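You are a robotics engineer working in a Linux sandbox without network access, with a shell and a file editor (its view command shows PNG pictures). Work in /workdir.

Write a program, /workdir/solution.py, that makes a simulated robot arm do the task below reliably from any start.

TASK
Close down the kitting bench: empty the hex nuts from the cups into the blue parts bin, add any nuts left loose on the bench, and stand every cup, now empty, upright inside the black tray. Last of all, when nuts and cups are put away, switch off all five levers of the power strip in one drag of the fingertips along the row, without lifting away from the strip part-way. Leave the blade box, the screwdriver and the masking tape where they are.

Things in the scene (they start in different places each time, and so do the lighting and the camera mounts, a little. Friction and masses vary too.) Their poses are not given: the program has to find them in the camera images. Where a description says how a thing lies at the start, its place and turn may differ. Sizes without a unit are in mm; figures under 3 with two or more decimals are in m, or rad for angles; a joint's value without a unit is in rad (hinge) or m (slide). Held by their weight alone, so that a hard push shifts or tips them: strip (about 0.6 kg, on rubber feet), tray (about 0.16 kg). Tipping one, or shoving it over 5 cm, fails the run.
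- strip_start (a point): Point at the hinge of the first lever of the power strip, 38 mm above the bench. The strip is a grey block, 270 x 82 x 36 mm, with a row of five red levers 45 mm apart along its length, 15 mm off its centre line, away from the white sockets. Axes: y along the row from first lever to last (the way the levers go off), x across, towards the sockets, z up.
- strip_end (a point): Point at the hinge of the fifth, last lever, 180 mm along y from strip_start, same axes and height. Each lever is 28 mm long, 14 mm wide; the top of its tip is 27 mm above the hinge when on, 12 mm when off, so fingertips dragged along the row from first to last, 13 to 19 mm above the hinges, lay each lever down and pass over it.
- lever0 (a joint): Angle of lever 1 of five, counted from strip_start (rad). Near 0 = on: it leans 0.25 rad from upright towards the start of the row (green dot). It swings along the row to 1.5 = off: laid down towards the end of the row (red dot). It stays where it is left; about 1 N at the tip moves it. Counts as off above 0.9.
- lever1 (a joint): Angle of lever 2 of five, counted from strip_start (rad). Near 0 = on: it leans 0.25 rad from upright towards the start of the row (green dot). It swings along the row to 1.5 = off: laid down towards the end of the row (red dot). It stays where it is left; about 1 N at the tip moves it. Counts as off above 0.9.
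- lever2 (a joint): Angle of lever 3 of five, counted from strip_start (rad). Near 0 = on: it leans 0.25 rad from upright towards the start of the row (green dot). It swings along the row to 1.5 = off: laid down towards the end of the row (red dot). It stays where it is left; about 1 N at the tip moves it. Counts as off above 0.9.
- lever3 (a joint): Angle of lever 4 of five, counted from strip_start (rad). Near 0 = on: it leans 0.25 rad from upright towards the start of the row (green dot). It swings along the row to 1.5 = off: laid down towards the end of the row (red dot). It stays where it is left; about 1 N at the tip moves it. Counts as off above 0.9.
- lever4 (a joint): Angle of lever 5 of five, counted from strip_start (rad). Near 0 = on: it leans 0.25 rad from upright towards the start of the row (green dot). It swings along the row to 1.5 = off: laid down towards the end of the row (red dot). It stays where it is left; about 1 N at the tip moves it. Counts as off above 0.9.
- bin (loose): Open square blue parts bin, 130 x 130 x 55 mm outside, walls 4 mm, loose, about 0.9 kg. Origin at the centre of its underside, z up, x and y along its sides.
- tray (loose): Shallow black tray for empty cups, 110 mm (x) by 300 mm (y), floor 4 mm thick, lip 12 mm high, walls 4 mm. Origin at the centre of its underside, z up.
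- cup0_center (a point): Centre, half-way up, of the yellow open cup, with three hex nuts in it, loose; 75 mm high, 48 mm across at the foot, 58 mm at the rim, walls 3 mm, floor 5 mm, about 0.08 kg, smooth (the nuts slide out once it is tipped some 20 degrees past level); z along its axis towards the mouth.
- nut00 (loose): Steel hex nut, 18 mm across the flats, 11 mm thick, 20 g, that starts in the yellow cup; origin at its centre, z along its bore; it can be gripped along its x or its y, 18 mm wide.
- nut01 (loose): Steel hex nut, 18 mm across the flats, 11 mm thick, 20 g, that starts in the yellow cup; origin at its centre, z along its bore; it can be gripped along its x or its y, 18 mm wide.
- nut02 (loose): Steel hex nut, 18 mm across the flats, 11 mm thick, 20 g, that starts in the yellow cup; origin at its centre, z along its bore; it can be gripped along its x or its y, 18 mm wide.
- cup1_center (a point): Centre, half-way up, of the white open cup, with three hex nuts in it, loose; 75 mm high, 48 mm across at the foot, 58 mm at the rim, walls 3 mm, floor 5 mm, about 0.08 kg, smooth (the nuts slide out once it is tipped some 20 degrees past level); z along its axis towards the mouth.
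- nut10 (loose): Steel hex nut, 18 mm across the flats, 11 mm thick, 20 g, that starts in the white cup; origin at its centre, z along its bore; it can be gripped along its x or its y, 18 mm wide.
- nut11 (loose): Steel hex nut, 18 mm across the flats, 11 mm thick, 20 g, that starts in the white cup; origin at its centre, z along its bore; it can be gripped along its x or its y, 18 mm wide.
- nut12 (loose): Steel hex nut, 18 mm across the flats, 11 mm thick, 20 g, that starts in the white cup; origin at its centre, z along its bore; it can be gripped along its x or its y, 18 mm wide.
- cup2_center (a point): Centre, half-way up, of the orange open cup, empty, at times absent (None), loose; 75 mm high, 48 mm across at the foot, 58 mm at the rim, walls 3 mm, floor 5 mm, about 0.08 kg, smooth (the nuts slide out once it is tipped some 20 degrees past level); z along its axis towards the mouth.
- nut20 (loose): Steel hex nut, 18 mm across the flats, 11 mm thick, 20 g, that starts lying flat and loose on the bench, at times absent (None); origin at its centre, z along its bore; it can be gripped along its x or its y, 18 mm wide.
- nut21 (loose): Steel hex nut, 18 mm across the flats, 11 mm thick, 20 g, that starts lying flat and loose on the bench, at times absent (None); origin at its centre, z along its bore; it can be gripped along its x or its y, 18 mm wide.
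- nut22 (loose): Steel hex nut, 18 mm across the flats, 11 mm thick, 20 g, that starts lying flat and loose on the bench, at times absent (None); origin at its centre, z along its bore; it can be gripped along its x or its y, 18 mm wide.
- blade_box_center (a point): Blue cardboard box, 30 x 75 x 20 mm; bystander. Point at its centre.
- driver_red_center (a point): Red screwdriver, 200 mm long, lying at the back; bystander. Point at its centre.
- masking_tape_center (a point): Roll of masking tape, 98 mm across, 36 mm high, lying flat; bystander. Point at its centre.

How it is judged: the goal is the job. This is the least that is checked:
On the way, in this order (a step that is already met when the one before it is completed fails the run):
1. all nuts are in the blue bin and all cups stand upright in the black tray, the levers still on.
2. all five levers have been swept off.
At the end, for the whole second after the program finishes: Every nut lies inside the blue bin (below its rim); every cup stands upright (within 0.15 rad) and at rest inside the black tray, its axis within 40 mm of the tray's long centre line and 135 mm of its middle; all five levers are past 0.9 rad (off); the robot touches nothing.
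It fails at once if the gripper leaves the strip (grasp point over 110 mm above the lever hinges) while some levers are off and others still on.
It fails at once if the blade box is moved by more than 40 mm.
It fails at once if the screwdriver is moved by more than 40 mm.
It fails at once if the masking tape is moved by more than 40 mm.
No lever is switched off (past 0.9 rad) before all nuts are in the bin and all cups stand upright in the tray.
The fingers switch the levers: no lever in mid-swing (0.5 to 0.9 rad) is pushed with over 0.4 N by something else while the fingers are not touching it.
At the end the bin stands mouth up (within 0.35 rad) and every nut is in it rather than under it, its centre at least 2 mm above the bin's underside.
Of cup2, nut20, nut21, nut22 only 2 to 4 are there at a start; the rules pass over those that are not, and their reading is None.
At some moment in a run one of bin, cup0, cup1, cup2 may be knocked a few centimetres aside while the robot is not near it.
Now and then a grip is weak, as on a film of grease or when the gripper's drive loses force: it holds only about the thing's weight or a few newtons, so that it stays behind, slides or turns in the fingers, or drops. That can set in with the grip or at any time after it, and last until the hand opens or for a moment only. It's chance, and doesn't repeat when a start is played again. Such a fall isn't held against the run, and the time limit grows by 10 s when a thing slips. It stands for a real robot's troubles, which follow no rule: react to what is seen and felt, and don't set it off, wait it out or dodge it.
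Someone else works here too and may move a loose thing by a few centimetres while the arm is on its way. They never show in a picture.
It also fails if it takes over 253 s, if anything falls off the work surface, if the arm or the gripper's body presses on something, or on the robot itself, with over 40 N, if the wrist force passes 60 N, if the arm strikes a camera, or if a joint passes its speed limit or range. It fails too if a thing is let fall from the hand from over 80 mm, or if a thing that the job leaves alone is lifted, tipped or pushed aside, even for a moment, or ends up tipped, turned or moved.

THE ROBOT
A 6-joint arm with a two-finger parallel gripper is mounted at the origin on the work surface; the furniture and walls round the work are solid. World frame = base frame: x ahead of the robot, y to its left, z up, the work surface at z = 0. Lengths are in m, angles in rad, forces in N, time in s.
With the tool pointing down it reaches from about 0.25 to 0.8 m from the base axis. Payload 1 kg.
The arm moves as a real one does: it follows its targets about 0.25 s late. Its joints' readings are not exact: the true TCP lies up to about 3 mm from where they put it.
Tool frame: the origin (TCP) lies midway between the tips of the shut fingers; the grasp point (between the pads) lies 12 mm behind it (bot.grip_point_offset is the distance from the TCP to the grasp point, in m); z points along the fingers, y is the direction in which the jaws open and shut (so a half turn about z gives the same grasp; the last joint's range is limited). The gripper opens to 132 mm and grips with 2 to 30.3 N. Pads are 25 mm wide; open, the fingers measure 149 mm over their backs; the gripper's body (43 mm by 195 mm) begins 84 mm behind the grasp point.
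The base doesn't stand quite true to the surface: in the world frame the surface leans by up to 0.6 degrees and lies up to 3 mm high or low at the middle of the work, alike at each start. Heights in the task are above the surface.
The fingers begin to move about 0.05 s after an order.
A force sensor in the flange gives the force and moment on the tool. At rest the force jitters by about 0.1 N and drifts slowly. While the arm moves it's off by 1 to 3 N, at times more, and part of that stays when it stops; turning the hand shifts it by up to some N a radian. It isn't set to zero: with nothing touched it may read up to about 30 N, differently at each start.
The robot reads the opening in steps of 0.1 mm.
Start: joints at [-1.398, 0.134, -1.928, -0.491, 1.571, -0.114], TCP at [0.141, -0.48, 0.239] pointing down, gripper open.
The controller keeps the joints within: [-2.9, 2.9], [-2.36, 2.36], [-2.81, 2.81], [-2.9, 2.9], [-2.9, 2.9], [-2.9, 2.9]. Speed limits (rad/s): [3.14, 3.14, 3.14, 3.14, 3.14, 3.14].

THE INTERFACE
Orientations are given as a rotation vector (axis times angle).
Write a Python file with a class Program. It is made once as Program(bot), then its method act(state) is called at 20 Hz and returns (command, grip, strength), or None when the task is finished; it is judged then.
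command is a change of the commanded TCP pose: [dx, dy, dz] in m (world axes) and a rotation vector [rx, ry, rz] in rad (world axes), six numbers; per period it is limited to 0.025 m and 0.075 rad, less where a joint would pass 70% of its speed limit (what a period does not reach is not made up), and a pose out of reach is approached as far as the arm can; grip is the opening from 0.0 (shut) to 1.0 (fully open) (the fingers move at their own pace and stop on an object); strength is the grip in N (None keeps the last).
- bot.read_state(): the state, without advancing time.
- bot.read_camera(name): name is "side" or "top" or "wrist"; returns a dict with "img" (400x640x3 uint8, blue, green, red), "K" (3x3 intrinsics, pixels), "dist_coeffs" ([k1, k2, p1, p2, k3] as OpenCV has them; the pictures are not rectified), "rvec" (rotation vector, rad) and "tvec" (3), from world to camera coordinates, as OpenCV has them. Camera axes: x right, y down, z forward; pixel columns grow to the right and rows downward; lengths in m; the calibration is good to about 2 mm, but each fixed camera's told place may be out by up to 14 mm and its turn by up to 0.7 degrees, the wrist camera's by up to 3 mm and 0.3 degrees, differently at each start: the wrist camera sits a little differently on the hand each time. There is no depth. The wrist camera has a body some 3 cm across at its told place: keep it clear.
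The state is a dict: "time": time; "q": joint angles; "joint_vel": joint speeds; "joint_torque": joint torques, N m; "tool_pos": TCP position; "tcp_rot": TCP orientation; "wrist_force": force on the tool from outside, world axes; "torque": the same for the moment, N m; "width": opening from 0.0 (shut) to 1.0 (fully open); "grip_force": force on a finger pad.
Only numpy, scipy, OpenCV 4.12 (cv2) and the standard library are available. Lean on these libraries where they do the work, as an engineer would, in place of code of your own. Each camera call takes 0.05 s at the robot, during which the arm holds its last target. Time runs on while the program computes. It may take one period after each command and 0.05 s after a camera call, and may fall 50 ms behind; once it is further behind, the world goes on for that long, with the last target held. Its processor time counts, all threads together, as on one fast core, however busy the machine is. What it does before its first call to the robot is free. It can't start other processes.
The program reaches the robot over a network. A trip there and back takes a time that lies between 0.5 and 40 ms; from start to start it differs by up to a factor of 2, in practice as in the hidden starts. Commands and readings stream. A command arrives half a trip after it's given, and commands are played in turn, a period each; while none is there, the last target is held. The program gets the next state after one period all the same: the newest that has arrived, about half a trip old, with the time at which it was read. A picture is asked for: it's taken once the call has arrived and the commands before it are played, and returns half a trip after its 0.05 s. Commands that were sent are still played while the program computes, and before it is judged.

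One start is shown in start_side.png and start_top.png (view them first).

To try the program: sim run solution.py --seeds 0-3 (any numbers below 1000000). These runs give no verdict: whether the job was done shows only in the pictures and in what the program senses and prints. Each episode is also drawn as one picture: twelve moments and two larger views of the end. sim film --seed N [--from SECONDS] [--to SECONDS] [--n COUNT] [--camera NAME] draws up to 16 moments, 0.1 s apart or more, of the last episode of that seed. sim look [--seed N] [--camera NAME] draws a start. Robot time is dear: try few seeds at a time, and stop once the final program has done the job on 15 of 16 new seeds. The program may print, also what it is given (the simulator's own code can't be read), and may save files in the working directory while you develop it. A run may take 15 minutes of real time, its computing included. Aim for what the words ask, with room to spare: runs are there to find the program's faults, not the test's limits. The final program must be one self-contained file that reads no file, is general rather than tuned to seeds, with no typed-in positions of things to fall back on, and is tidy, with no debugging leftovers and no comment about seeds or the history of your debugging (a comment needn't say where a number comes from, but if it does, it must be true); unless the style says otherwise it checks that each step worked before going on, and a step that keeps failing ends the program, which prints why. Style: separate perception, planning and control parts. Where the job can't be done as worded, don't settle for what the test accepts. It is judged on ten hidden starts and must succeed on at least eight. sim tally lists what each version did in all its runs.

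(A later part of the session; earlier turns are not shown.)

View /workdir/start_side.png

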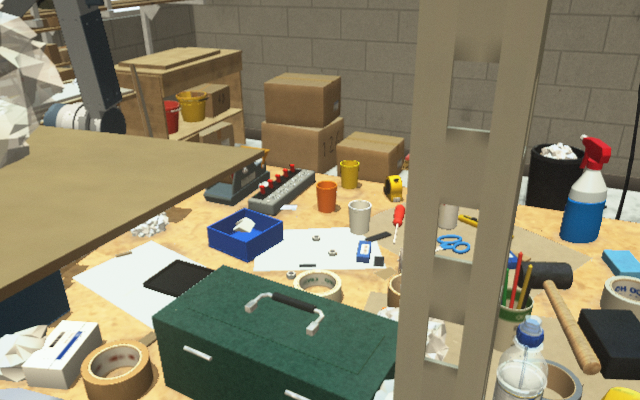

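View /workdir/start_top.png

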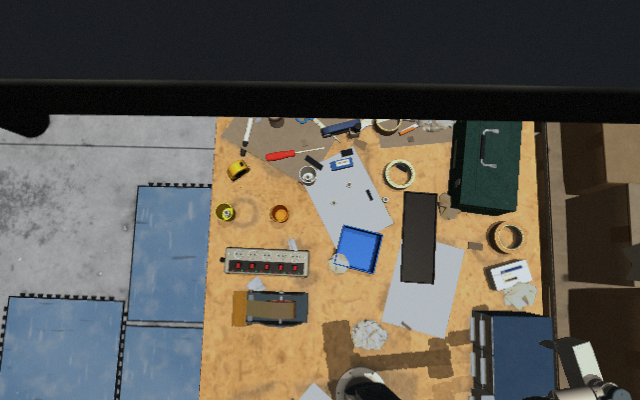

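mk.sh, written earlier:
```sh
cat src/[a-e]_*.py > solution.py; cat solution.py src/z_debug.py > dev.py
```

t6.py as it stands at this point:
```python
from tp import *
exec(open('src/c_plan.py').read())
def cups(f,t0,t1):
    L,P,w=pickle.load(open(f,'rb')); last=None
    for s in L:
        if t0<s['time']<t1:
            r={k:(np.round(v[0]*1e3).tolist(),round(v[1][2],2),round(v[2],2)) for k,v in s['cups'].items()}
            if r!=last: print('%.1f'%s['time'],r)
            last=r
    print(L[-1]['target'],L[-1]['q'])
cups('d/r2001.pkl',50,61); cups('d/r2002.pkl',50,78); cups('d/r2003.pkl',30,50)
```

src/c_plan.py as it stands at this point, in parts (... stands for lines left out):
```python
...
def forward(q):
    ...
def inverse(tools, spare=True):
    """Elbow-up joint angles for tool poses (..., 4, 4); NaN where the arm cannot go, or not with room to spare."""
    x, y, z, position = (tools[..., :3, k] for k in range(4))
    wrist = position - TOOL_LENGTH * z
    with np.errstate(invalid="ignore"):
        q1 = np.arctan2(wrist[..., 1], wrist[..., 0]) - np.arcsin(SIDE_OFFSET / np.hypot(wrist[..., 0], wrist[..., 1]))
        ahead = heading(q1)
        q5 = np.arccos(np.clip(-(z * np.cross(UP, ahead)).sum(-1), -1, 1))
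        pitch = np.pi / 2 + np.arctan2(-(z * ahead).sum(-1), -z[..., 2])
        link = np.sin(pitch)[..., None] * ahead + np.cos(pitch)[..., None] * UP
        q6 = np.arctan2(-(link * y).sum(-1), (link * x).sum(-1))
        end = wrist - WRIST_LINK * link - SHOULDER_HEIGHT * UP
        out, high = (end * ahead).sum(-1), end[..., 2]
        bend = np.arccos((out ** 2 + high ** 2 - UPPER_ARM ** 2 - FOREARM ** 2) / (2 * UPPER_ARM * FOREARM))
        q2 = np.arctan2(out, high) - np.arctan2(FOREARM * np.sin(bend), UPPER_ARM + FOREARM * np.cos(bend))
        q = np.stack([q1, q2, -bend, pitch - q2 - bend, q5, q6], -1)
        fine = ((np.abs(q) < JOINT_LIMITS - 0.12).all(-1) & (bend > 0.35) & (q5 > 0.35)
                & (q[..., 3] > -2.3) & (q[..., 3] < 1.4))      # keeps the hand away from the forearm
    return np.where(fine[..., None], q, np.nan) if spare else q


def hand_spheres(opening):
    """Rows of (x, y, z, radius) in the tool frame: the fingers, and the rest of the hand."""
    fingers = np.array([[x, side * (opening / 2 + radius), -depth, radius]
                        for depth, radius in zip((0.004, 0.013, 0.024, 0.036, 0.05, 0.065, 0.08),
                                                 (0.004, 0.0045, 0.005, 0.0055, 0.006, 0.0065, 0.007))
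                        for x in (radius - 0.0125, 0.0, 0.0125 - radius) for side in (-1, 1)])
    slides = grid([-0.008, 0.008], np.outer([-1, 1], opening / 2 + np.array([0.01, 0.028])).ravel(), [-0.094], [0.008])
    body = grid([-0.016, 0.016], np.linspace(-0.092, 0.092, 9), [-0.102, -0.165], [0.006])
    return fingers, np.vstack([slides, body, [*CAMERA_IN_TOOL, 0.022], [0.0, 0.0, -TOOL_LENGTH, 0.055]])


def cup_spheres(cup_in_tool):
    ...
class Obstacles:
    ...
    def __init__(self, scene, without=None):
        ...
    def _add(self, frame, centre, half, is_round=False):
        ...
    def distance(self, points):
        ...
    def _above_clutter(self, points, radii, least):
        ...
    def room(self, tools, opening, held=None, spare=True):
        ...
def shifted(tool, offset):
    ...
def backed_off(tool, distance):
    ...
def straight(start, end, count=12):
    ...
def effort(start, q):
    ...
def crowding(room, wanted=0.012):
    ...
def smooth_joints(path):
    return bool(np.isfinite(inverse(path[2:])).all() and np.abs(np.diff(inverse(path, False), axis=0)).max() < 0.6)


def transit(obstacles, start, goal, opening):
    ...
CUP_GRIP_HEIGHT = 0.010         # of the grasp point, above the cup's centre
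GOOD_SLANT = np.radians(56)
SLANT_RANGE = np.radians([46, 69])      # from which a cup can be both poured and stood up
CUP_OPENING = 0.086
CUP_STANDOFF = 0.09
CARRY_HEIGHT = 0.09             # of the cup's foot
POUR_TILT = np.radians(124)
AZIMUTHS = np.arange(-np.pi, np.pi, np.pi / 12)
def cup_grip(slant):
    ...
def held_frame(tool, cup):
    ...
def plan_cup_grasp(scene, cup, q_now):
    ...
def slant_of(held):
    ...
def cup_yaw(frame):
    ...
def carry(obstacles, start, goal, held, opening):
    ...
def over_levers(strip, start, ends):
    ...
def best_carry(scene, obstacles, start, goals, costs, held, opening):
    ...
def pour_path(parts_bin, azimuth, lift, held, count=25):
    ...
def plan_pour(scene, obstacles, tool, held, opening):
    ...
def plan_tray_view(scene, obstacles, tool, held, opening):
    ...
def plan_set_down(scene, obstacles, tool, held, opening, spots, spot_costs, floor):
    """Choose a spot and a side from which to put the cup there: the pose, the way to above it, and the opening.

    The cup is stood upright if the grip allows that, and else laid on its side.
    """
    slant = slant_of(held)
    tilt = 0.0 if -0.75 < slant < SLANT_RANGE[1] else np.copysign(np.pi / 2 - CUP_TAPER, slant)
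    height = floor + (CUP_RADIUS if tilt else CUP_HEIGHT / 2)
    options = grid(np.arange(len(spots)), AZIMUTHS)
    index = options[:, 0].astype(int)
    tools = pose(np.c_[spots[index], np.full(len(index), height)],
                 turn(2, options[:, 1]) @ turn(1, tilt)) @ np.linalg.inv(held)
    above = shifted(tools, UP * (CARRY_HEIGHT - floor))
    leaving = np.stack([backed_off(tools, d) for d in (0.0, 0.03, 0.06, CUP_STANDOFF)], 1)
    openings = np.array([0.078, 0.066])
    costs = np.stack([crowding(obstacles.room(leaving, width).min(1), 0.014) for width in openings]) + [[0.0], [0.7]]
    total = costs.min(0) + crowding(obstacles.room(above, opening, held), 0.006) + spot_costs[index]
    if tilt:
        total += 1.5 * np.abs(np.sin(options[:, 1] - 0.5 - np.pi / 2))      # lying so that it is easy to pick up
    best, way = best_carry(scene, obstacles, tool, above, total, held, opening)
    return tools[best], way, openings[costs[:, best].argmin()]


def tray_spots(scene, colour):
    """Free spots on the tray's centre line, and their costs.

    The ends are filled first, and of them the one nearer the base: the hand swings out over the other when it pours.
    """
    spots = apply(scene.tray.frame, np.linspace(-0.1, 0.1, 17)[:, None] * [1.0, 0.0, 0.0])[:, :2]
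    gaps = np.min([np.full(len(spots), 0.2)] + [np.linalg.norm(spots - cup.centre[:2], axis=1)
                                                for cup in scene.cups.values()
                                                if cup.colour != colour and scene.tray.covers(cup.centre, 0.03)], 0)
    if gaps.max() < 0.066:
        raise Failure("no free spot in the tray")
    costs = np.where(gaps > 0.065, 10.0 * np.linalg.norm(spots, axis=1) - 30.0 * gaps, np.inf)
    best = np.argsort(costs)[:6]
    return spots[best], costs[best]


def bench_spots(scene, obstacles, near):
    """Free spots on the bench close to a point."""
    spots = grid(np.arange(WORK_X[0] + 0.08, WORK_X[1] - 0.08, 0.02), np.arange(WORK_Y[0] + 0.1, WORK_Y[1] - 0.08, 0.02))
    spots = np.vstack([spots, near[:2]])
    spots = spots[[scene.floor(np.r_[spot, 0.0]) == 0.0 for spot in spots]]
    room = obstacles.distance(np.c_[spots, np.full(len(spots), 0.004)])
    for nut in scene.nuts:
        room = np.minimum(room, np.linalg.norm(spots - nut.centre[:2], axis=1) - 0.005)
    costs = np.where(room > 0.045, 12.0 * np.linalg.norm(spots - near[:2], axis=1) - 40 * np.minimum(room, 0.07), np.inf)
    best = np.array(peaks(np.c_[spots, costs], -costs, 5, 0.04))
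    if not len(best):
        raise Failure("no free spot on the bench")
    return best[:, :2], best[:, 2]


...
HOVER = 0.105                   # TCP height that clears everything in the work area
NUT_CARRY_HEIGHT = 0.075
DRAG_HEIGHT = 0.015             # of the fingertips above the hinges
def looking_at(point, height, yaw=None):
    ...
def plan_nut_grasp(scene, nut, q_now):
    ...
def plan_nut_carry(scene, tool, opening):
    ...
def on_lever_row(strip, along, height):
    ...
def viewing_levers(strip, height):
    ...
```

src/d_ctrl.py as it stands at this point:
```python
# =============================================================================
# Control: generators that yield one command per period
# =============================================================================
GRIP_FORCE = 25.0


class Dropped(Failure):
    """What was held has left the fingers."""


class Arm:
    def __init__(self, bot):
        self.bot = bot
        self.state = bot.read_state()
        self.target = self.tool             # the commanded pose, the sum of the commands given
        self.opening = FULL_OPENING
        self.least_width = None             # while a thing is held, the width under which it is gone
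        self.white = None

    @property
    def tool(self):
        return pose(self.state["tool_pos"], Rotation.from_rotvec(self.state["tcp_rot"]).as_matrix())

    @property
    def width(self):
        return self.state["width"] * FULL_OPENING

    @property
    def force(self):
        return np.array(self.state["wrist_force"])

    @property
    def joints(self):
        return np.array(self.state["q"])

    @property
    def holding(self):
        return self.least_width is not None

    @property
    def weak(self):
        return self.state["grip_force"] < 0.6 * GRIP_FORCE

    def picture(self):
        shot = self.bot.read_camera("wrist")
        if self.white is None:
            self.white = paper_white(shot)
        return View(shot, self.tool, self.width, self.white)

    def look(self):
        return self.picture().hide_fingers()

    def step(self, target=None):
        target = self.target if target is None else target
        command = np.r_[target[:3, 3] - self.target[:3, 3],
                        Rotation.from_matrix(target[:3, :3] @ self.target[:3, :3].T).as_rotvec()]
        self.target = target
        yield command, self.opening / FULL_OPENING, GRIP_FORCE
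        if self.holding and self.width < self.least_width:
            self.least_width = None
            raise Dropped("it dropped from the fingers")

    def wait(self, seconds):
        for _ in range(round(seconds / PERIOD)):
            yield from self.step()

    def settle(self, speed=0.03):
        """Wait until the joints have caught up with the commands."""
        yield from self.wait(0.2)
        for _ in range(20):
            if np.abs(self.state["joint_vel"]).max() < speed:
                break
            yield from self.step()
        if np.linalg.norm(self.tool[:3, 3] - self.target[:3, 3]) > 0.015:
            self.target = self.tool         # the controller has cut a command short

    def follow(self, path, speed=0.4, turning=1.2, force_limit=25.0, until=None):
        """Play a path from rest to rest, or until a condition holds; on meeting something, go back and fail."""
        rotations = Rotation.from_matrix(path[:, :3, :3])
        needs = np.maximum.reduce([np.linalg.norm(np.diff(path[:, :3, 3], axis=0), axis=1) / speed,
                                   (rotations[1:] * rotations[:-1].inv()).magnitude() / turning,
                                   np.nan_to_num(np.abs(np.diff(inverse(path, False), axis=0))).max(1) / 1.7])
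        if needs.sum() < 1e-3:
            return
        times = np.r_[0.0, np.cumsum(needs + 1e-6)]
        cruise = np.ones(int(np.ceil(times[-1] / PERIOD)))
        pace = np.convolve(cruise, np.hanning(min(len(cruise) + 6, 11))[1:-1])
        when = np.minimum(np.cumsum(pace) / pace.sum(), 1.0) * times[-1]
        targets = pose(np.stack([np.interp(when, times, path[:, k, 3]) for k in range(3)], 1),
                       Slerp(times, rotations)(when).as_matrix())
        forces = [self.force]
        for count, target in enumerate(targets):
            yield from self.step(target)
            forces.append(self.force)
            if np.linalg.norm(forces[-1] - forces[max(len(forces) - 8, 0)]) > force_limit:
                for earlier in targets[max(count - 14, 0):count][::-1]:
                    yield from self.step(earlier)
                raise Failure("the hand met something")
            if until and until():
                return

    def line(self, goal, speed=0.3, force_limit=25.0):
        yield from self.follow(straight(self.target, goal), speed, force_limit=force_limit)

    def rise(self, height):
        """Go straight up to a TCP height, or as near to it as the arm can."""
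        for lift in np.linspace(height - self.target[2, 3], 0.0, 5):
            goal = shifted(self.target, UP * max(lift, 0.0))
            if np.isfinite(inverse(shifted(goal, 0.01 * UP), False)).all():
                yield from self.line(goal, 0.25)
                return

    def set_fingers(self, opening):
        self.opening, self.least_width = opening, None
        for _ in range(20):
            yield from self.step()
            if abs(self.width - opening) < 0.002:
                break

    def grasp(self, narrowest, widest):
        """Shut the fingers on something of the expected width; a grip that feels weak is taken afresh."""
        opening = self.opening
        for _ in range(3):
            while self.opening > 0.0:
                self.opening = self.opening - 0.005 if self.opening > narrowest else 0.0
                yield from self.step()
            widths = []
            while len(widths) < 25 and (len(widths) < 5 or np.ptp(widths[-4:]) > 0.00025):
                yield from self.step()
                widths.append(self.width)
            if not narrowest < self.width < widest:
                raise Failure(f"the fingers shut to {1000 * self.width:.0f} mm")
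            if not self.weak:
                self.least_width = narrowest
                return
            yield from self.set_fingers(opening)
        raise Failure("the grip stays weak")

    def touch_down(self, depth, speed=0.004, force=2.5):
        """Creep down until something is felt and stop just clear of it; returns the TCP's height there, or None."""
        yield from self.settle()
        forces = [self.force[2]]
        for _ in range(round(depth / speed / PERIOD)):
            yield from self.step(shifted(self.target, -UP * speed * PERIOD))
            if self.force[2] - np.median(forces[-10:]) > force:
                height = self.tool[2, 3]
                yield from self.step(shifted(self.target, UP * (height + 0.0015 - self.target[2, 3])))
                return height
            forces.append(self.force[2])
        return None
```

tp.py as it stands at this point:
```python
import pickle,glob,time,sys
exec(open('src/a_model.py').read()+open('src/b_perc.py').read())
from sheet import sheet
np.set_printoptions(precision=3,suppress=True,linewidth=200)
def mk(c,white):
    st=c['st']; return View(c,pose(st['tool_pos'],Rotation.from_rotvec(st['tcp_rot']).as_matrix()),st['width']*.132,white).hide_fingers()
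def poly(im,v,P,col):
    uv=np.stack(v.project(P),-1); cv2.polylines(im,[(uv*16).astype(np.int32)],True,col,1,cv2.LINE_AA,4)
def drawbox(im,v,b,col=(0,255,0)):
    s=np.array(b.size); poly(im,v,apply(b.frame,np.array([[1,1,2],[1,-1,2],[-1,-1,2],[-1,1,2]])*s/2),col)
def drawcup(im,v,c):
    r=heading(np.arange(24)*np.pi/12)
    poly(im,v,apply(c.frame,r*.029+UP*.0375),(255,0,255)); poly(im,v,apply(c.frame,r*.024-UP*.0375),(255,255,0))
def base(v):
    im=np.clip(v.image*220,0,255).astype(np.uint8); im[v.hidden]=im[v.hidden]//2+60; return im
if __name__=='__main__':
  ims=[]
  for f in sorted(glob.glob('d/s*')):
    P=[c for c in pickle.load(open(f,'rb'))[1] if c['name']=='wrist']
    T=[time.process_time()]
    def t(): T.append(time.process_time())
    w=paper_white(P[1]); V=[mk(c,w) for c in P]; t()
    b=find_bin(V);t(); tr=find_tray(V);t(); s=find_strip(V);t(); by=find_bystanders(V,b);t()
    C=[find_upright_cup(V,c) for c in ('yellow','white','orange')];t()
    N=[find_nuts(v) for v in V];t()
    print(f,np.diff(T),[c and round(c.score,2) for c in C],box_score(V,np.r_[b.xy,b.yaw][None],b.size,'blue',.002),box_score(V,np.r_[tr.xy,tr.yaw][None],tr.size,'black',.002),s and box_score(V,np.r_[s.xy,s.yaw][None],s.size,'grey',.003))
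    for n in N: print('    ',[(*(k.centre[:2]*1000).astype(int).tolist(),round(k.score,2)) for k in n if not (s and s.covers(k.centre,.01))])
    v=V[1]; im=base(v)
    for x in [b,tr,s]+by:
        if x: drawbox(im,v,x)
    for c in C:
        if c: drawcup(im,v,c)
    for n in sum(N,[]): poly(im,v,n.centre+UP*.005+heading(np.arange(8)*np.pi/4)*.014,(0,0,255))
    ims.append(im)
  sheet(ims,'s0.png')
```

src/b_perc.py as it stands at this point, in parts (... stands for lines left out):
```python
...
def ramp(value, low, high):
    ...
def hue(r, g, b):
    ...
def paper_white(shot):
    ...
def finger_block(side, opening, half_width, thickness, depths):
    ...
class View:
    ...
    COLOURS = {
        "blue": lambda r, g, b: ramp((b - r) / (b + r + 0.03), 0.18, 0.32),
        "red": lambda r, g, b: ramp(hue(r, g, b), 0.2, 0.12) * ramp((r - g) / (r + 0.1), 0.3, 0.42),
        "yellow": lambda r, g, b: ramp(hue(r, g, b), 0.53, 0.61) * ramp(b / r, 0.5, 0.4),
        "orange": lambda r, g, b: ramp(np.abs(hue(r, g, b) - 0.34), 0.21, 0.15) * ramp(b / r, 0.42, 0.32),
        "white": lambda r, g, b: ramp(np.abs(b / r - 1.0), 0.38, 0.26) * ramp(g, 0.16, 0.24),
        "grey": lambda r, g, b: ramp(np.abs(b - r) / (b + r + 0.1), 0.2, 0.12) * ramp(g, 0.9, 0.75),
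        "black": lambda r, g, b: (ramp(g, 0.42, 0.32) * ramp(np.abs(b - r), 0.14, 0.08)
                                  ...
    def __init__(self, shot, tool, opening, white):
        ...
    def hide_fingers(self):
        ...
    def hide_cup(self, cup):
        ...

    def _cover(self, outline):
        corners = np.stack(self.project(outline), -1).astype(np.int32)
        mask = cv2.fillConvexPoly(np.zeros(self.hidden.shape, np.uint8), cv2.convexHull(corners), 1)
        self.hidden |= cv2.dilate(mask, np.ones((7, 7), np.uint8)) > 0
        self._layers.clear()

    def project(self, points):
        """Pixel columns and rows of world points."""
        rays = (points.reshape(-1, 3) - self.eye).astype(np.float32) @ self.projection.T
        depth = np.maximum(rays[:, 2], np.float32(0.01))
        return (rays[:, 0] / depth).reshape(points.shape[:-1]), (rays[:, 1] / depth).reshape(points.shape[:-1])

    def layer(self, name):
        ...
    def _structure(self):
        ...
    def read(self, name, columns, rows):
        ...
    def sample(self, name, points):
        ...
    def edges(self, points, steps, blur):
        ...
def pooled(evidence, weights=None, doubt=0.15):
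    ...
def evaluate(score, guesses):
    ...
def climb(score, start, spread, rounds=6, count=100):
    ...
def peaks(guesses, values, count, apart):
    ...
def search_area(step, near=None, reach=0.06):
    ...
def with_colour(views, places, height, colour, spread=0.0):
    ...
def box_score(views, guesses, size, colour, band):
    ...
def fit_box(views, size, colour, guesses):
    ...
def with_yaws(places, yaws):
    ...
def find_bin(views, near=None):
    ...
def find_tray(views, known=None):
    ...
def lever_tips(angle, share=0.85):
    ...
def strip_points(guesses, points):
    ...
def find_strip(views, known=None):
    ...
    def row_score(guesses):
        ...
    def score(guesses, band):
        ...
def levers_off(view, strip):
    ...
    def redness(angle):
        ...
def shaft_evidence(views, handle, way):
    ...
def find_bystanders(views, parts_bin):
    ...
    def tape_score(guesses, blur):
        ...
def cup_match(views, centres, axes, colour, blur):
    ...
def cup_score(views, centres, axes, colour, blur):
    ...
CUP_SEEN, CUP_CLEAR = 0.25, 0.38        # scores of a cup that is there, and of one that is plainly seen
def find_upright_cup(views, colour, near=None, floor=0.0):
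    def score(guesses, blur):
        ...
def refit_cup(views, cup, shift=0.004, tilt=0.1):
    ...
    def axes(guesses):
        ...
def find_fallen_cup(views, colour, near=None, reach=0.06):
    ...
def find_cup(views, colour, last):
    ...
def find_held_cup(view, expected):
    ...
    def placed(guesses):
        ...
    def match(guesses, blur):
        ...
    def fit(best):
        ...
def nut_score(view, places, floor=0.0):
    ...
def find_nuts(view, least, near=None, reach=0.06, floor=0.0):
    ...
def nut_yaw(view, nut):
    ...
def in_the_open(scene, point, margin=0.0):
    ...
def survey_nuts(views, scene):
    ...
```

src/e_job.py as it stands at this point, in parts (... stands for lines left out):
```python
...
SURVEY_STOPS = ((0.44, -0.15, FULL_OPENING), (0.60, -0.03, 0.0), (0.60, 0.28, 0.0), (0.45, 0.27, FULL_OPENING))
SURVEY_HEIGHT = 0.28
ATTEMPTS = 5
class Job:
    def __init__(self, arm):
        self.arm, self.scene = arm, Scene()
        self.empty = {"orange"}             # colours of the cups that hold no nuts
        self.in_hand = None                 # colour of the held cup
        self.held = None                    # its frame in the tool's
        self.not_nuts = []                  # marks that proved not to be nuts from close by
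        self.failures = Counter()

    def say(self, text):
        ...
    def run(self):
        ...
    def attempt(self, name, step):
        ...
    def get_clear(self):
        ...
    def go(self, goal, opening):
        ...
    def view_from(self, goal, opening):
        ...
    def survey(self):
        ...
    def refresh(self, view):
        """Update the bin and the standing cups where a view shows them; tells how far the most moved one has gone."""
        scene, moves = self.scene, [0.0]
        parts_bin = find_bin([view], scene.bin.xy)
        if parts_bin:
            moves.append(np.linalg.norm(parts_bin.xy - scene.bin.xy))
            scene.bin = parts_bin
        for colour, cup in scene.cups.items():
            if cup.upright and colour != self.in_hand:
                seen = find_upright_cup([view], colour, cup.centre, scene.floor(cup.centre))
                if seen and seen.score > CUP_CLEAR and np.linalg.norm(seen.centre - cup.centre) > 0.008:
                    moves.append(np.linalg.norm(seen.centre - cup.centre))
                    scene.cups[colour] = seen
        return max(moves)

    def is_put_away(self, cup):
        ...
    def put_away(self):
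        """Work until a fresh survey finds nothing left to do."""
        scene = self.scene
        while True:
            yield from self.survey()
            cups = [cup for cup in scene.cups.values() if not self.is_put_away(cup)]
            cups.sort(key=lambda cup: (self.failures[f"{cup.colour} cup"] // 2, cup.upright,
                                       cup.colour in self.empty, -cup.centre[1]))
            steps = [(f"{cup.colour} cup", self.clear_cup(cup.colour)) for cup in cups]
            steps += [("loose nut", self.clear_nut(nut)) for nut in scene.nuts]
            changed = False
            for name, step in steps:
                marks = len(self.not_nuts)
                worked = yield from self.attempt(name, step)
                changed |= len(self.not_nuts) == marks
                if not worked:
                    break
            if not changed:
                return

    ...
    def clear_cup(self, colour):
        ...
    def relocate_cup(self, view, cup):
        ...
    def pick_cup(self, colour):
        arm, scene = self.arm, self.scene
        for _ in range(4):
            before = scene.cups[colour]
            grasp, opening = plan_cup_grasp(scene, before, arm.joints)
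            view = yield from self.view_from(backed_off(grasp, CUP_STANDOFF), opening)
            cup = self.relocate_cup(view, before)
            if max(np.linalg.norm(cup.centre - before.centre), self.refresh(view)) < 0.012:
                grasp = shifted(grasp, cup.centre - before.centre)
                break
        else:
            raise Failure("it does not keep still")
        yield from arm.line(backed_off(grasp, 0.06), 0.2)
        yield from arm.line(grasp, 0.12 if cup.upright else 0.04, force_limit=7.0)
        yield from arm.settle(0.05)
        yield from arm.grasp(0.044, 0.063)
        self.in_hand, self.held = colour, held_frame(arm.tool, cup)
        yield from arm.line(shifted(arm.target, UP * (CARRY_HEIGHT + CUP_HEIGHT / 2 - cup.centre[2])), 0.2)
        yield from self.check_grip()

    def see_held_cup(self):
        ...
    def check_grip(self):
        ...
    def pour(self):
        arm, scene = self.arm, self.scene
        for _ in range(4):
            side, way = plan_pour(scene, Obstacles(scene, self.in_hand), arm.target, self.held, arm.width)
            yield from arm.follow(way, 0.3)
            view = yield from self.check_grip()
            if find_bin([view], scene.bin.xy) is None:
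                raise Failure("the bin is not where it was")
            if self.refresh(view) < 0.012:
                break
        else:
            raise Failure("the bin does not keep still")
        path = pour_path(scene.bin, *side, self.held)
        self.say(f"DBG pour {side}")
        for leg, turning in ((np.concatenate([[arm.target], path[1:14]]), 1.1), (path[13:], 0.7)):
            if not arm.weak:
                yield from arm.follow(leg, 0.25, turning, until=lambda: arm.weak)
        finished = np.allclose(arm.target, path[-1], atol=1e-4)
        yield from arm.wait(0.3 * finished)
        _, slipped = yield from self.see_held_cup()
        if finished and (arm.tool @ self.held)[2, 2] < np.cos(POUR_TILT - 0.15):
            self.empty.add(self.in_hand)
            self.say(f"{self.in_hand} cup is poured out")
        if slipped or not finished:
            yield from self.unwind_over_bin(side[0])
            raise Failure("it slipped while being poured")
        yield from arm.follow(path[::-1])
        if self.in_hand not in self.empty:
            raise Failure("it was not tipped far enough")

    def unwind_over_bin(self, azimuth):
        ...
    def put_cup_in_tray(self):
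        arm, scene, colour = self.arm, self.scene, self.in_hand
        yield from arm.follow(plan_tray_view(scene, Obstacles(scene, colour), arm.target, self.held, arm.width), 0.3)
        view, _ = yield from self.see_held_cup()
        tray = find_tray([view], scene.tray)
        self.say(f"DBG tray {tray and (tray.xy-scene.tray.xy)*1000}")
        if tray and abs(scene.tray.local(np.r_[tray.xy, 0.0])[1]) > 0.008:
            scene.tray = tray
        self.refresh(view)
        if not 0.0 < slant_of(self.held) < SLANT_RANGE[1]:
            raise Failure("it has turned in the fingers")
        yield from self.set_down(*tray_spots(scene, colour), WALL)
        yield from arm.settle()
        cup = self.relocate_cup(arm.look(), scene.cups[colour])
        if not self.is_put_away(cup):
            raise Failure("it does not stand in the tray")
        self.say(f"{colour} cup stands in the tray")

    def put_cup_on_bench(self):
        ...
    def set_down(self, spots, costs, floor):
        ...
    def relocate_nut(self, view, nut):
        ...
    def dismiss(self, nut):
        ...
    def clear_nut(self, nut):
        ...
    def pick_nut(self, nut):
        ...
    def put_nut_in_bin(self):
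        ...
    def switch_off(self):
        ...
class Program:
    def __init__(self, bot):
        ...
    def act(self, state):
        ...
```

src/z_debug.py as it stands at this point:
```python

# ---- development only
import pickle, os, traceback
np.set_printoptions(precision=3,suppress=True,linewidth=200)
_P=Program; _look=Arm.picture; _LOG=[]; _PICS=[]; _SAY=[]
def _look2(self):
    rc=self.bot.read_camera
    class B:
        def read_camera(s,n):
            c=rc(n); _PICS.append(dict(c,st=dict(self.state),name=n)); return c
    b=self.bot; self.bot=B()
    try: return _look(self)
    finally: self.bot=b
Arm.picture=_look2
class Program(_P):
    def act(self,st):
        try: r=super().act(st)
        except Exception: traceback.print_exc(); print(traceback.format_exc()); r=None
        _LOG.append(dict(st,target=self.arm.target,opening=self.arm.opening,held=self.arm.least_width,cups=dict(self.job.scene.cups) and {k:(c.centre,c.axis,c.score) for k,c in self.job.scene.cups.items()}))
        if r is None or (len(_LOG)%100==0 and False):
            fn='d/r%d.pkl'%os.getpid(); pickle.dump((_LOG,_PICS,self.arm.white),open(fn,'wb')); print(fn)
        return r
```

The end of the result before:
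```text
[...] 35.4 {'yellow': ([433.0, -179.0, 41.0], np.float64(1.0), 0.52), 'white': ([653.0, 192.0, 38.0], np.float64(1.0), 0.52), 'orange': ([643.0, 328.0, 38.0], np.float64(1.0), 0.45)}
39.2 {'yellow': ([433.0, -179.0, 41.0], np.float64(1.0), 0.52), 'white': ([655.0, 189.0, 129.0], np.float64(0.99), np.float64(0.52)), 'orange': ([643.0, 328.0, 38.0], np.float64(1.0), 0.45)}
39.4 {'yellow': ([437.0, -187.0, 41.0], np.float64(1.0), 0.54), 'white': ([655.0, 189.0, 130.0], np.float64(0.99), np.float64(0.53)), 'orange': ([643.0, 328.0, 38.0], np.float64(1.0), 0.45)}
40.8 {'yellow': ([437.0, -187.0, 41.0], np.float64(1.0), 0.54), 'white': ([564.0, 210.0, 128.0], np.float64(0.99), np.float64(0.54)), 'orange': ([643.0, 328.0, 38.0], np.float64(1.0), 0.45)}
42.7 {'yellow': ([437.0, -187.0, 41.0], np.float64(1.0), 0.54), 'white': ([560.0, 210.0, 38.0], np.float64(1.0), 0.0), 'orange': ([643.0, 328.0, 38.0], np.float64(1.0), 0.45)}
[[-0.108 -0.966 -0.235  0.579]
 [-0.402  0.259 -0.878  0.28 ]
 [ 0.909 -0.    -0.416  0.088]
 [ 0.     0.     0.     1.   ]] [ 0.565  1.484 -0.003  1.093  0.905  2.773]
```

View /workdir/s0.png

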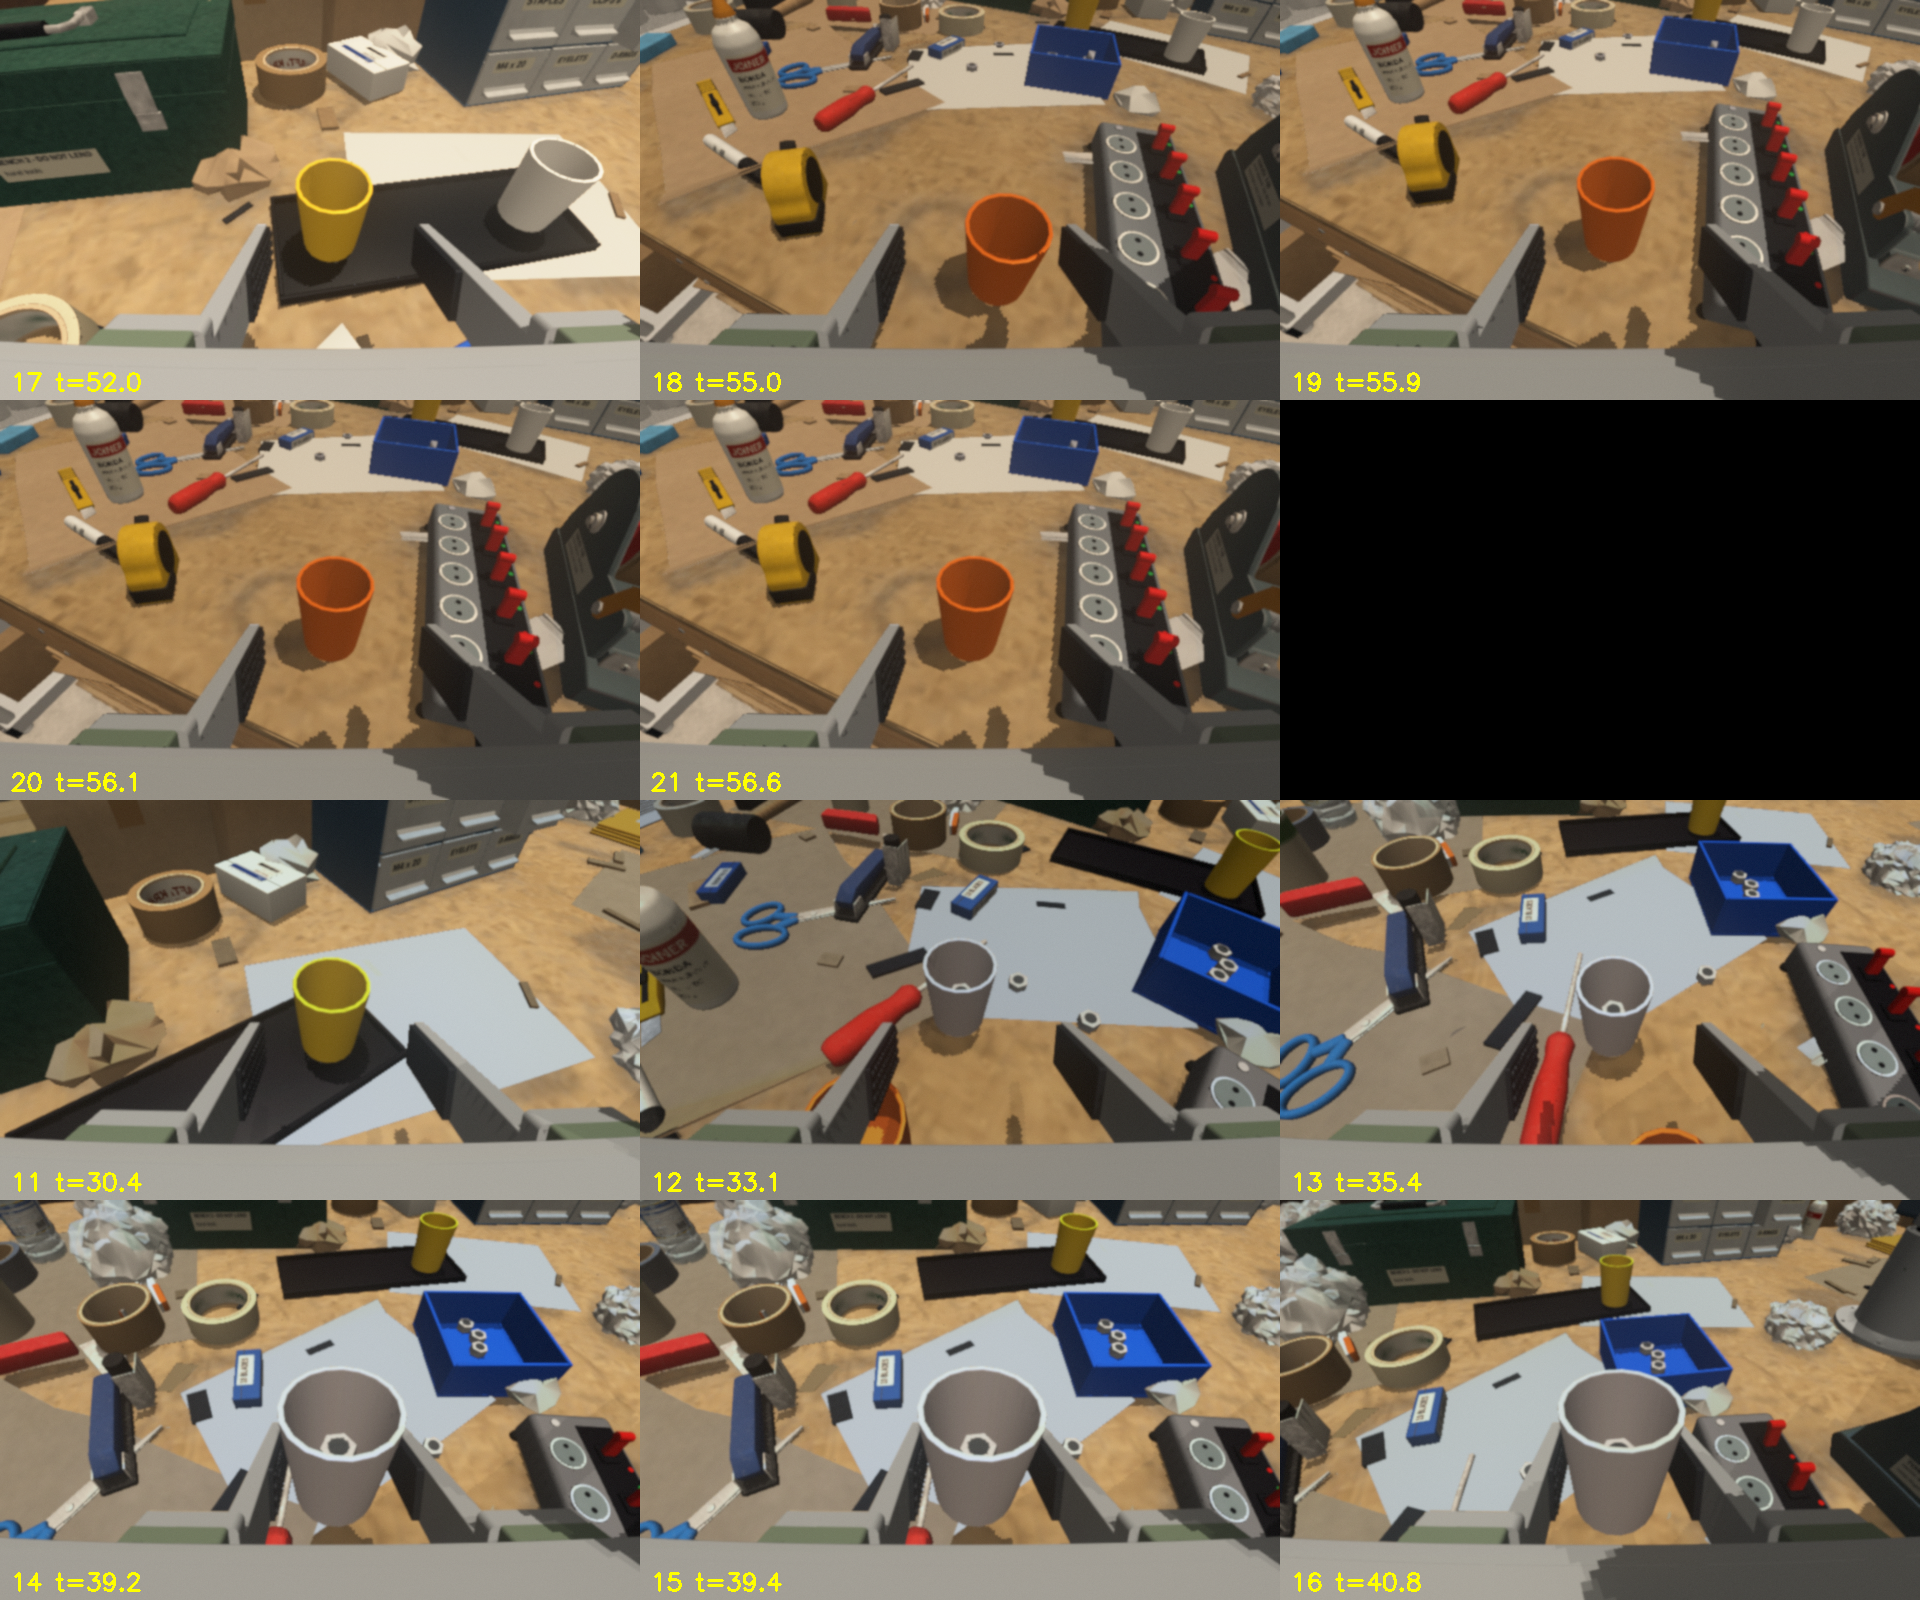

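```bash
cd /workdir; cat > ed.py <<'E'
def sub(s,a,b):
    assert a in s,a
    return s.replace(a,b)
def between(s,a,b,new):
    i=s.index(a); j=s.index(b,i) if b else len(s); return s[:i]+new+s[j:]
E
python3 - <<'E'
from ed import *
s=open('src/c_plan.py').read()
s=between(s,"        fine = ((np.abs(q)","\n\ndef hand_spheres",'''        fine = (np.abs(q) < JOINT_LIMITS - (0.15 if spare else 0.03)).all(-1) & (bend > (0.55 if spare else 0.2))
        if spare:       # the hand keeps away from the forearm and from the wrist's singularity
            fine &= (q5 > 0.35) & (q[..., 3] > -2.3) & (q[..., 3] < 1.4)
    return np.where(fine[..., None], q, np.nan)
''')
s=sub(s,"return bool(np.isfinite(inverse(path[2:])).all() and","return bool(np.isfinite(inverse(path[6:])).all() and")
s=sub(s,'''    spots = apply(scene.tray.frame, np.linspace(-0.1, 0.1, 17)[:, None] * [1.0, 0.0, 0.0])[:, :2]
''','''    places = grid(np.linspace(-0.108, 0.108, 55), [-0.012, 0.0, 0.012], [0.0])
    spots = apply(scene.tray.frame, places)[:, :2]
''')
s=between(s,"    if gaps.max() < 0.066","def bench_spots",'''    costs = 10.0 * np.linalg.norm(spots, axis=1) - 40.0 * gaps + 40.0 * np.abs(places[:, 1])
    best = np.array(peaks(np.c_[spots, costs], np.where(gaps > 0.065, -costs, -np.inf), 8, 0.01))
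    if not len(best):
        raise Failure("no free spot in the tray")
    return best[:, :2], best[:, 2]


''')
s=sub(s,"Free spots on the tray's centre line,","Free spots along the middle of the tray,")
s=sub(s,"    costs = np.stack([crowding(obstacles.room(leaving, width).min(1), 0.014) for width in openings]) + [[0.0], [0.7]]","    costs = np.stack([crowding(obstacles.room(leaving, width).min(1), 0.014) for width in openings]) + [[0.0], [0.7]]")
open('src/c_plan.py','w').write(s)
s=open('src/d_ctrl.py').read()
s=between(s,"    def rise","    def set_fingers",'''    def rise(self, height):
        yield from self.line(shifted(self.target, UP * max(height - self.target[2, 3], 0.0)), 0.25)

''')
s=sub(s,'''        rotations = Rotation.from_matrix(path[:, :3, :3])
''','''        q = inverse(path, spare=False)
        reached = np.logical_and.accumulate(np.isfinite(q[:, 0]) | (np.arange(len(path)) == 0))
        path, q = path[reached], q[reached]
        if len(path) < 2:
            return
        rotations = Rotation.from_matrix(path[:, :3, :3])
''')
s=sub(s,"np.diff(inverse(path, False), axis=0)","np.diff(q, axis=0)")
s=sub(s,'''"""Play a path from rest to rest, or until a condition holds; on meeting something, go back and fail."""''','''"""Play a path as far as it is in reach, or until a condition holds; on meeting something, go back and fail."""''')
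open('src/d_ctrl.py','w').write(s)
s=open('src/b_perc.py').read()
s=sub(s,'''    def project(self, points):''','''    def overlooks(self, point):
        """Whether a point is seen steeply enough for its place on the bench to be judged."""
        sight = self.eye - point
        return np.linalg.norm(sight[:2]) < 1.6 * sight[2]

    def project(self, points):''')
open('src/b_perc.py','w').write(s)
s=open('src/e_job.py').read()
s=sub(s,"        parts_bin = find_bin([view], scene.bin.xy)\n        if parts_bin:","        parts_bin = view.overlooks(np.r_[scene.bin.xy, BIN_SIZE[2]]) and find_bin([view], scene.bin.xy)\n        if parts_bin:")
s=sub(s,"if cup.upright and colour != self.in_hand:","if cup.upright and colour != self.in_hand and view.overlooks(cup.centre):")
s=sub(s,'''        for _ in range(4):
            before = scene.cups[colour]''','''        for look in range(4):
            before = scene.cups[colour]''')
s=sub(s,"if max(np.linalg.norm(cup.centre - before.centre), self.refresh(view)) < 0.012:","if max(np.linalg.norm(cup.centre - before.centre), 0.0 if look else self.refresh(view)) < 0.012:")
s=sub(s,'''        for _ in range(4):
            side, way''','''        for look in range(4):
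            side, way''')
s=sub(s,'''            if find_bin([view], scene.bin.xy) is None:
                raise Failure("the bin is not where it was")
            if self.refresh(view) < 0.012:''','''            before, parts_bin = scene.bin, find_bin([view], scene.bin.xy)
            if parts_bin is None:
                raise Failure("the bin is not where it was")
            moved, scene.bin = 0.0 if look else self.refresh(view), parts_bin
            if max(moved, np.linalg.norm(parts_bin.xy - before.xy)) < 0.012:''')
s=sub(s,'''        if tray and abs(scene.tray.local(np.r_[tray.xy, 0.0])[1]) > 0.008:''','''        if tray and np.linalg.norm(tray.xy - scene.tray.xy) > 0.016:''')
s=sub(s,'''        yield from self.set_down(*tray_spots(scene, colour), WALL)
''','''        try:
            spots = tray_spots(scene, colour)
            plan_set_down(scene, Obstacles(scene, colour), arm.target, self.held, arm.width, *spots, WALL)
        except Failure:
            others = [cup for cup in scene.cups.values() if cup.colour != colour and self.is_put_away(cup)]
            if others:
                self.in_the_way = min(others, key=lambda cup: abs(scene.tray.local(cup.centre)[0])).colour
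            raise
        yield from self.set_down(*spots, WALL)
        self.in_the_way = None
''')
s=sub(s,"        self.not_nuts = [] ","        self.in_the_way = None              # colour of a cup in the tray that must make room for another\n        self.not_nuts = [] ")
s=sub(s,"if not self.is_put_away(cup)]\n            cups.sort(key=lambda cup: (self.failures[f\"{cup.colour} cup\"] // 2, cup.upright,\n                                       cup.colour in self.empty, -cup.centre[1]))",
"if not self.is_put_away(cup) or cup.colour == self.in_the_way]\n            cups.sort(key=lambda cup: (self.failures[f\"{cup.colour} cup\"] // 2, cup.colour != self.in_the_way,\n                                       cup.upright, cup.colour in self.empty, -cup.centre[1]))")
open('src/e_job.py','w').write(s)
s=open('src/z_debug.py').read()
s=sub(s,"class Program(_P):",'''import copy
_say=Job.say
def _say2(self,text):
    _say(self,text); _SAY.append(dict(t=self.arm.state['time'],text=text,scene={k:(v.__dict__ if isinstance(v,Box) else [b.__dict__.copy() for b in (v.values() if isinstance(v,dict) else v)] if v is not None else None) for k,v in self.scene.__dict__.items()},target=self.arm.target,held=self.held))
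Job.say=_say2
INJECT=None
#INJ
class Program(_P):
    fired=None
    def inject(self,st,r):
        kind,cond,dur=INJECT; j=self.job; a=self.arm
        if self.fired is None and a.holding and cond(j,a):
            self.fired=st['time']; print('INJECT',kind,st['time'])
        if self.fired is not None and st['time']<self.fired+dur:
            if not a.holding: self.fired=-1e9; return r
            return (r[0],r[1],2.0) if kind=='weak' else (r[0],st['width']+.03 if st['time']<self.fired+.12 else r[1],r[2])
        return r
''')
s=sub(s,"        _LOG.append","        if INJECT and r is not None: r=self.inject(st,r)\n        _LOG.append")
s=sub(s,"print(fn)","pickle.dump(_SAY,open(fn+'.say','wb')); print(fn)")
open('src/z_debug.py','w').write(s)
E
cat > inj.sh <<'E'
# name, injection, seeds
sed "s|^#INJ|INJECT=$2|" dev.py > inj_$1.py; sim run inj_$1.py --seeds $3 > log_$1.txt
E
sh mk.sh
sim run dev.py --seeds 11,15 > log.txt
sh inj.sh a "('weak',lambda j,a:j.in_hand and (a.tool@j.held)[2,2]<0.35,99)" 12
sh inj.sh b "('weak',lambda j,a:j.in_hand and (a.tool@j.held)[2,2]<-0.3,0.8)" 13
grep -v "DBG" log.txt; grep -v "DBG [nt]" log_a.txt log_b.txt -h
```

```text
seed 11: ran (127.66 s, 2.17 s of it while the program computed)
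  peaks (forces smoothed over 0.04 s; joint_speed as a share of its limit): {'wrist_N': 11.63, 'joint_speed': 0.49}; upsets: ['cup1 knocked at 30.5 s']
  printed:
       7.2 s  seen: cups yellow, white, orange; 3 loose nuts
      19.5 s  white cup is poured out
      29.7 s  white cup stands in the tray
      41.4 s  yellow cup is poured out
      51.6 s  yellow cup stands in the tray
      65.4 s  orange cup stands in the tray
      78.4 s  a loose nut is in the bin
      90.7 s  a loose nut is in the bin
      92.6 s  a mark on the bench is no nut
      98.7 s  seen: cups yellow, white, orange; 0 loose nuts
     119.5 s  all five levers are off
     125.5 s  seen: cups yellow, white, orange; 0 loose nuts
     125.5 s  done
    d/r2176.pkl
seed 15: ran (124.53 s, 1.87 s of it while the program computed)
  peaks (forces smoothed over 0.04 s; joint_speed as a share of its limit): {'wrist_N': 12.57, 'joint_speed': 0.5}; upsets: ['cup1 knocked at 51.7 s']
  printed:
       7.1 s  seen: cups yellow, white, orange; 2 loose nuts
      19.3 s  yellow cup is poured out
      29.2 s  yellow cup stands in the tray
      41.0 s  white cup is poured out
      50.6 s  white cup stands in the tray
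      65.5 s  orange cup stands in the tray
      78.7 s  a loose nut is in the bin
      90.6 s  a loose nut is in the bin
      96.6 s  seen: cups yellow, white, orange; 0 loose nuts
     116.6 s  all five levers are off
     122.5 s  seen: cups yellow, white, orange; 0 loose nuts
     122.5 s  done
    d/r2175.pkl
seed 11 drawn, picture: /workdir/pics/film_39_11.png
seed 15 drawn, picture: /workdir/pics/film_39_15.png
2 run
seed 12: ran (166.9 s, 2.25 s of it while the program computed)
  peaks (forces smoothed over 0.04 s; joint_speed as a share of its limit): {'wrist_N': 11.33, 'joint_speed': 0.53}; upsets: ['cup0 knocked at 18.1 s']
  printed:
       7.0 s  seen: cups yellow, white, orange; 4 loose nuts
      13.6 s  DBG held 0.61 slid 3.2 turned 0.3 w 54.2 f 24.8
      15.4 s  DBG held 0.60 slid 0.5 turned 0.1 w 54.2 f 24.8
      15.4 s  DBG pour [-1.833  0.   ]
    INJECT weak 16.725
      17.2 s  DBG held 0.49 slid 12.4 turned 23.7 w 54.2 f 1.9
      19.0 s  white cup: it slipped while being poured
      19.7 s  DBG held 0.72 slid 6.0 turned 0.9 w 54.1 f 2.0
      21.1 s  DBG held 0.57 slid 7.4 turned 19.4 w 54.1 f 2.0
      22.4 s  DBG held 0.53 slid 6.6 turned 17.4 w 54.2 f 2.0
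      27.1 s  DBG held 0.50 slid 4.7 turned 12.1 w 54.3 f 2.0
      38.0 s  seen: cups yellow, white, orange; 4 loose nuts
      44.5 s  DBG held 0.63 slid 1.7 turned 0.1 w 55.8 f 24.8
      45.9 s  DBG held 0.62 slid 0.5 turned 0.2 w 55.8 f 24.9
      45.9 s  DBG pour [-1.833  0.   ]
      49.4 s  DBG held 0.39 slid 2.3 turned 6.4 w 55.7 f 24.9
      49.4 s  yellow cup is poured out
      53.0 s  DBG held 0.59 slid 1.5 turned 4.3 w 55.7 f 24.9
      54.6 s  DBG held 0.58 slid 0.8 turned 0.4 w 55.7 f 24.9
      59.1 s  yellow cup stands in the tray
      65.2 s  DBG held 0.62 slid 1.2 turned 0.2 w 55.8 f 24.8
      66.6 s  DBG held 0.62 slid 0.3 turned 0.1 w 55.8 f 24.8
      66.6 s  DBG pour [-1.833  0.   ]
      70.1 s  DBG held 0.42 slid 0.7 turned 1.4 w 55.7 f 24.9
      70.1 s  white cup is poured out
      73.6 s  DBG held 0.62 slid 1.0 turned 2.3 w 55.7 f 24.9
      75.1 s  DBG held 0.55 slid 0.4 turned 0.3 w 55.7 f 24.9
      79.6 s  white cup stands in the tray
      85.7 s  DBG held 0.63 slid 0.9 turned 0.1 w 53.9 f 24.9
      87.4 s  DBG held 0.58 slid 1.1 turned 0.4 w 53.9 f 24.9
      88.8 s  DBG held 0.58 slid 1.0 turned 1.2 w 53.9 f 24.9
      93.3 s  orange cup stands in the tray
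     106.9 s  a loose nut is in the bin
     118.7 s  a loose nut is in the bin
     130.8 s  a loose nut is in the bin
     132.6 s  a mark on the bench is no nut
     138.5 s  seen: cups yellow, white, orange; 0 loose nuts
     159.1 s  all five levers are off
     164.9 s  seen: cups yellow, white, orange; 0 loose nuts
     164.9 s  done
    d/r2216.pkl
seed 12 drawn, picture: /workdir/pics/film_40_12.png
1 run
seed 13: ran (166.97 s, 2.47 s of it while the program computed)
  peaks (forces smoothed over 0.04 s; joint_speed as a share of its limit): {'wrist_N': 12.19, 'joint_speed': 0.49}; upsets: ['bin was moved 32 mm at 11.0 s', 'bin knocked at 51.4 s']
  printed:
       7.0 s  seen: cups yellow, white, orange; 3 loose nuts
      13.7 s  DBG held 0.59 slid 2.2 turned 0.4 w 55.9 f 24.8
      15.5 s  DBG held 0.56 slid 2.1 turned 0.6 w 55.9 f 24.8
      16.5 s  DBG held 0.57 slid 2.0 turned 0.2 w 55.9 f 24.8
      16.5 s  DBG pour [-0.785  0.015]
    INJECT weak 19.075
      19.7 s  DBG held 0.46 slid 30.0 turned 37.2 w 46.1 f 1.9
      22.5 s  yellow cup: it slipped while being poured
      23.2 s  DBG held 0.63 slid 1.6 turned 0.6 w 45.3 f 23.8
      24.7 s  DBG held 0.60 slid 2.0 turned 2.7 w 45.3 f 23.8
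      35.4 s  seen: cups yellow, white, orange; 3 loose nuts
      41.9 s  DBG held 0.53 slid 1.6 turned 0.0 w 53.8 f 25.0
      43.5 s  DBG held 0.56 slid 1.8 turned 0.2 w 53.8 f 25.0
      43.5 s  DBG pour [-1.047  0.   ]
      47.0 s  DBG held 0.39 slid 1.9 turned 0.2 w 53.8 f 24.9
      47.0 s  white cup is poured out
      50.6 s  DBG held 0.61 slid 1.8 turned 1.2 w 53.8 f 25.0
      52.1 s  DBG held 0.58 slid 1.9 turned 0.3 w 53.8 f 25.0
      56.8 s  white cup stands in the tray
      63.3 s  DBG held 0.62 slid 2.0 turned 0.3 w 53.9 f 25.0
      65.2 s  DBG held 0.58 slid 2.2 turned 0.4 w 53.9 f 25.0
      65.2 s  DBG pour [-0.785  0.   ]
      68.7 s  DBG held 0.35 slid 2.1 turned 2.9 w 53.9 f 24.9
      68.7 s  yellow cup is poured out
      72.5 s  DBG held 0.60 slid 1.8 turned 0.6 w 53.9 f 25.0
      74.0 s  DBG held 0.57 slid 1.8 turned 0.5 w 53.9 f 25.0
      78.6 s  yellow cup stands in the tray
      84.5 s  DBG held 0.53 slid 2.5 turned 0.2 w 55.7 f 24.8
      86.7 s  DBG held 0.57 slid 1.9 turned 0.0 w 55.7 f 24.8
      88.1 s  DBG held 0.55 slid 2.1 turned 0.6 w 55.7 f 24.8
      92.7 s  orange cup stands in the tray
     106.4 s  a loose nut is in the bin
     119.7 s  a loose nut is in the bin
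     131.7 s  a loose nut is in the bin
     137.9 s  seen: cups yellow, white, orange; 1 loose nuts
     139.8 s  a mark on the bench is no nut
     159.1 s  all five levers are off
     165.0 s  seen: cups yellow, white, orange; 0 loose nuts
     165.0 s  done
    d/r2238.pkl
seed 13 drawn, picture: /workdir/pics/film_41_13.png
1 run
```

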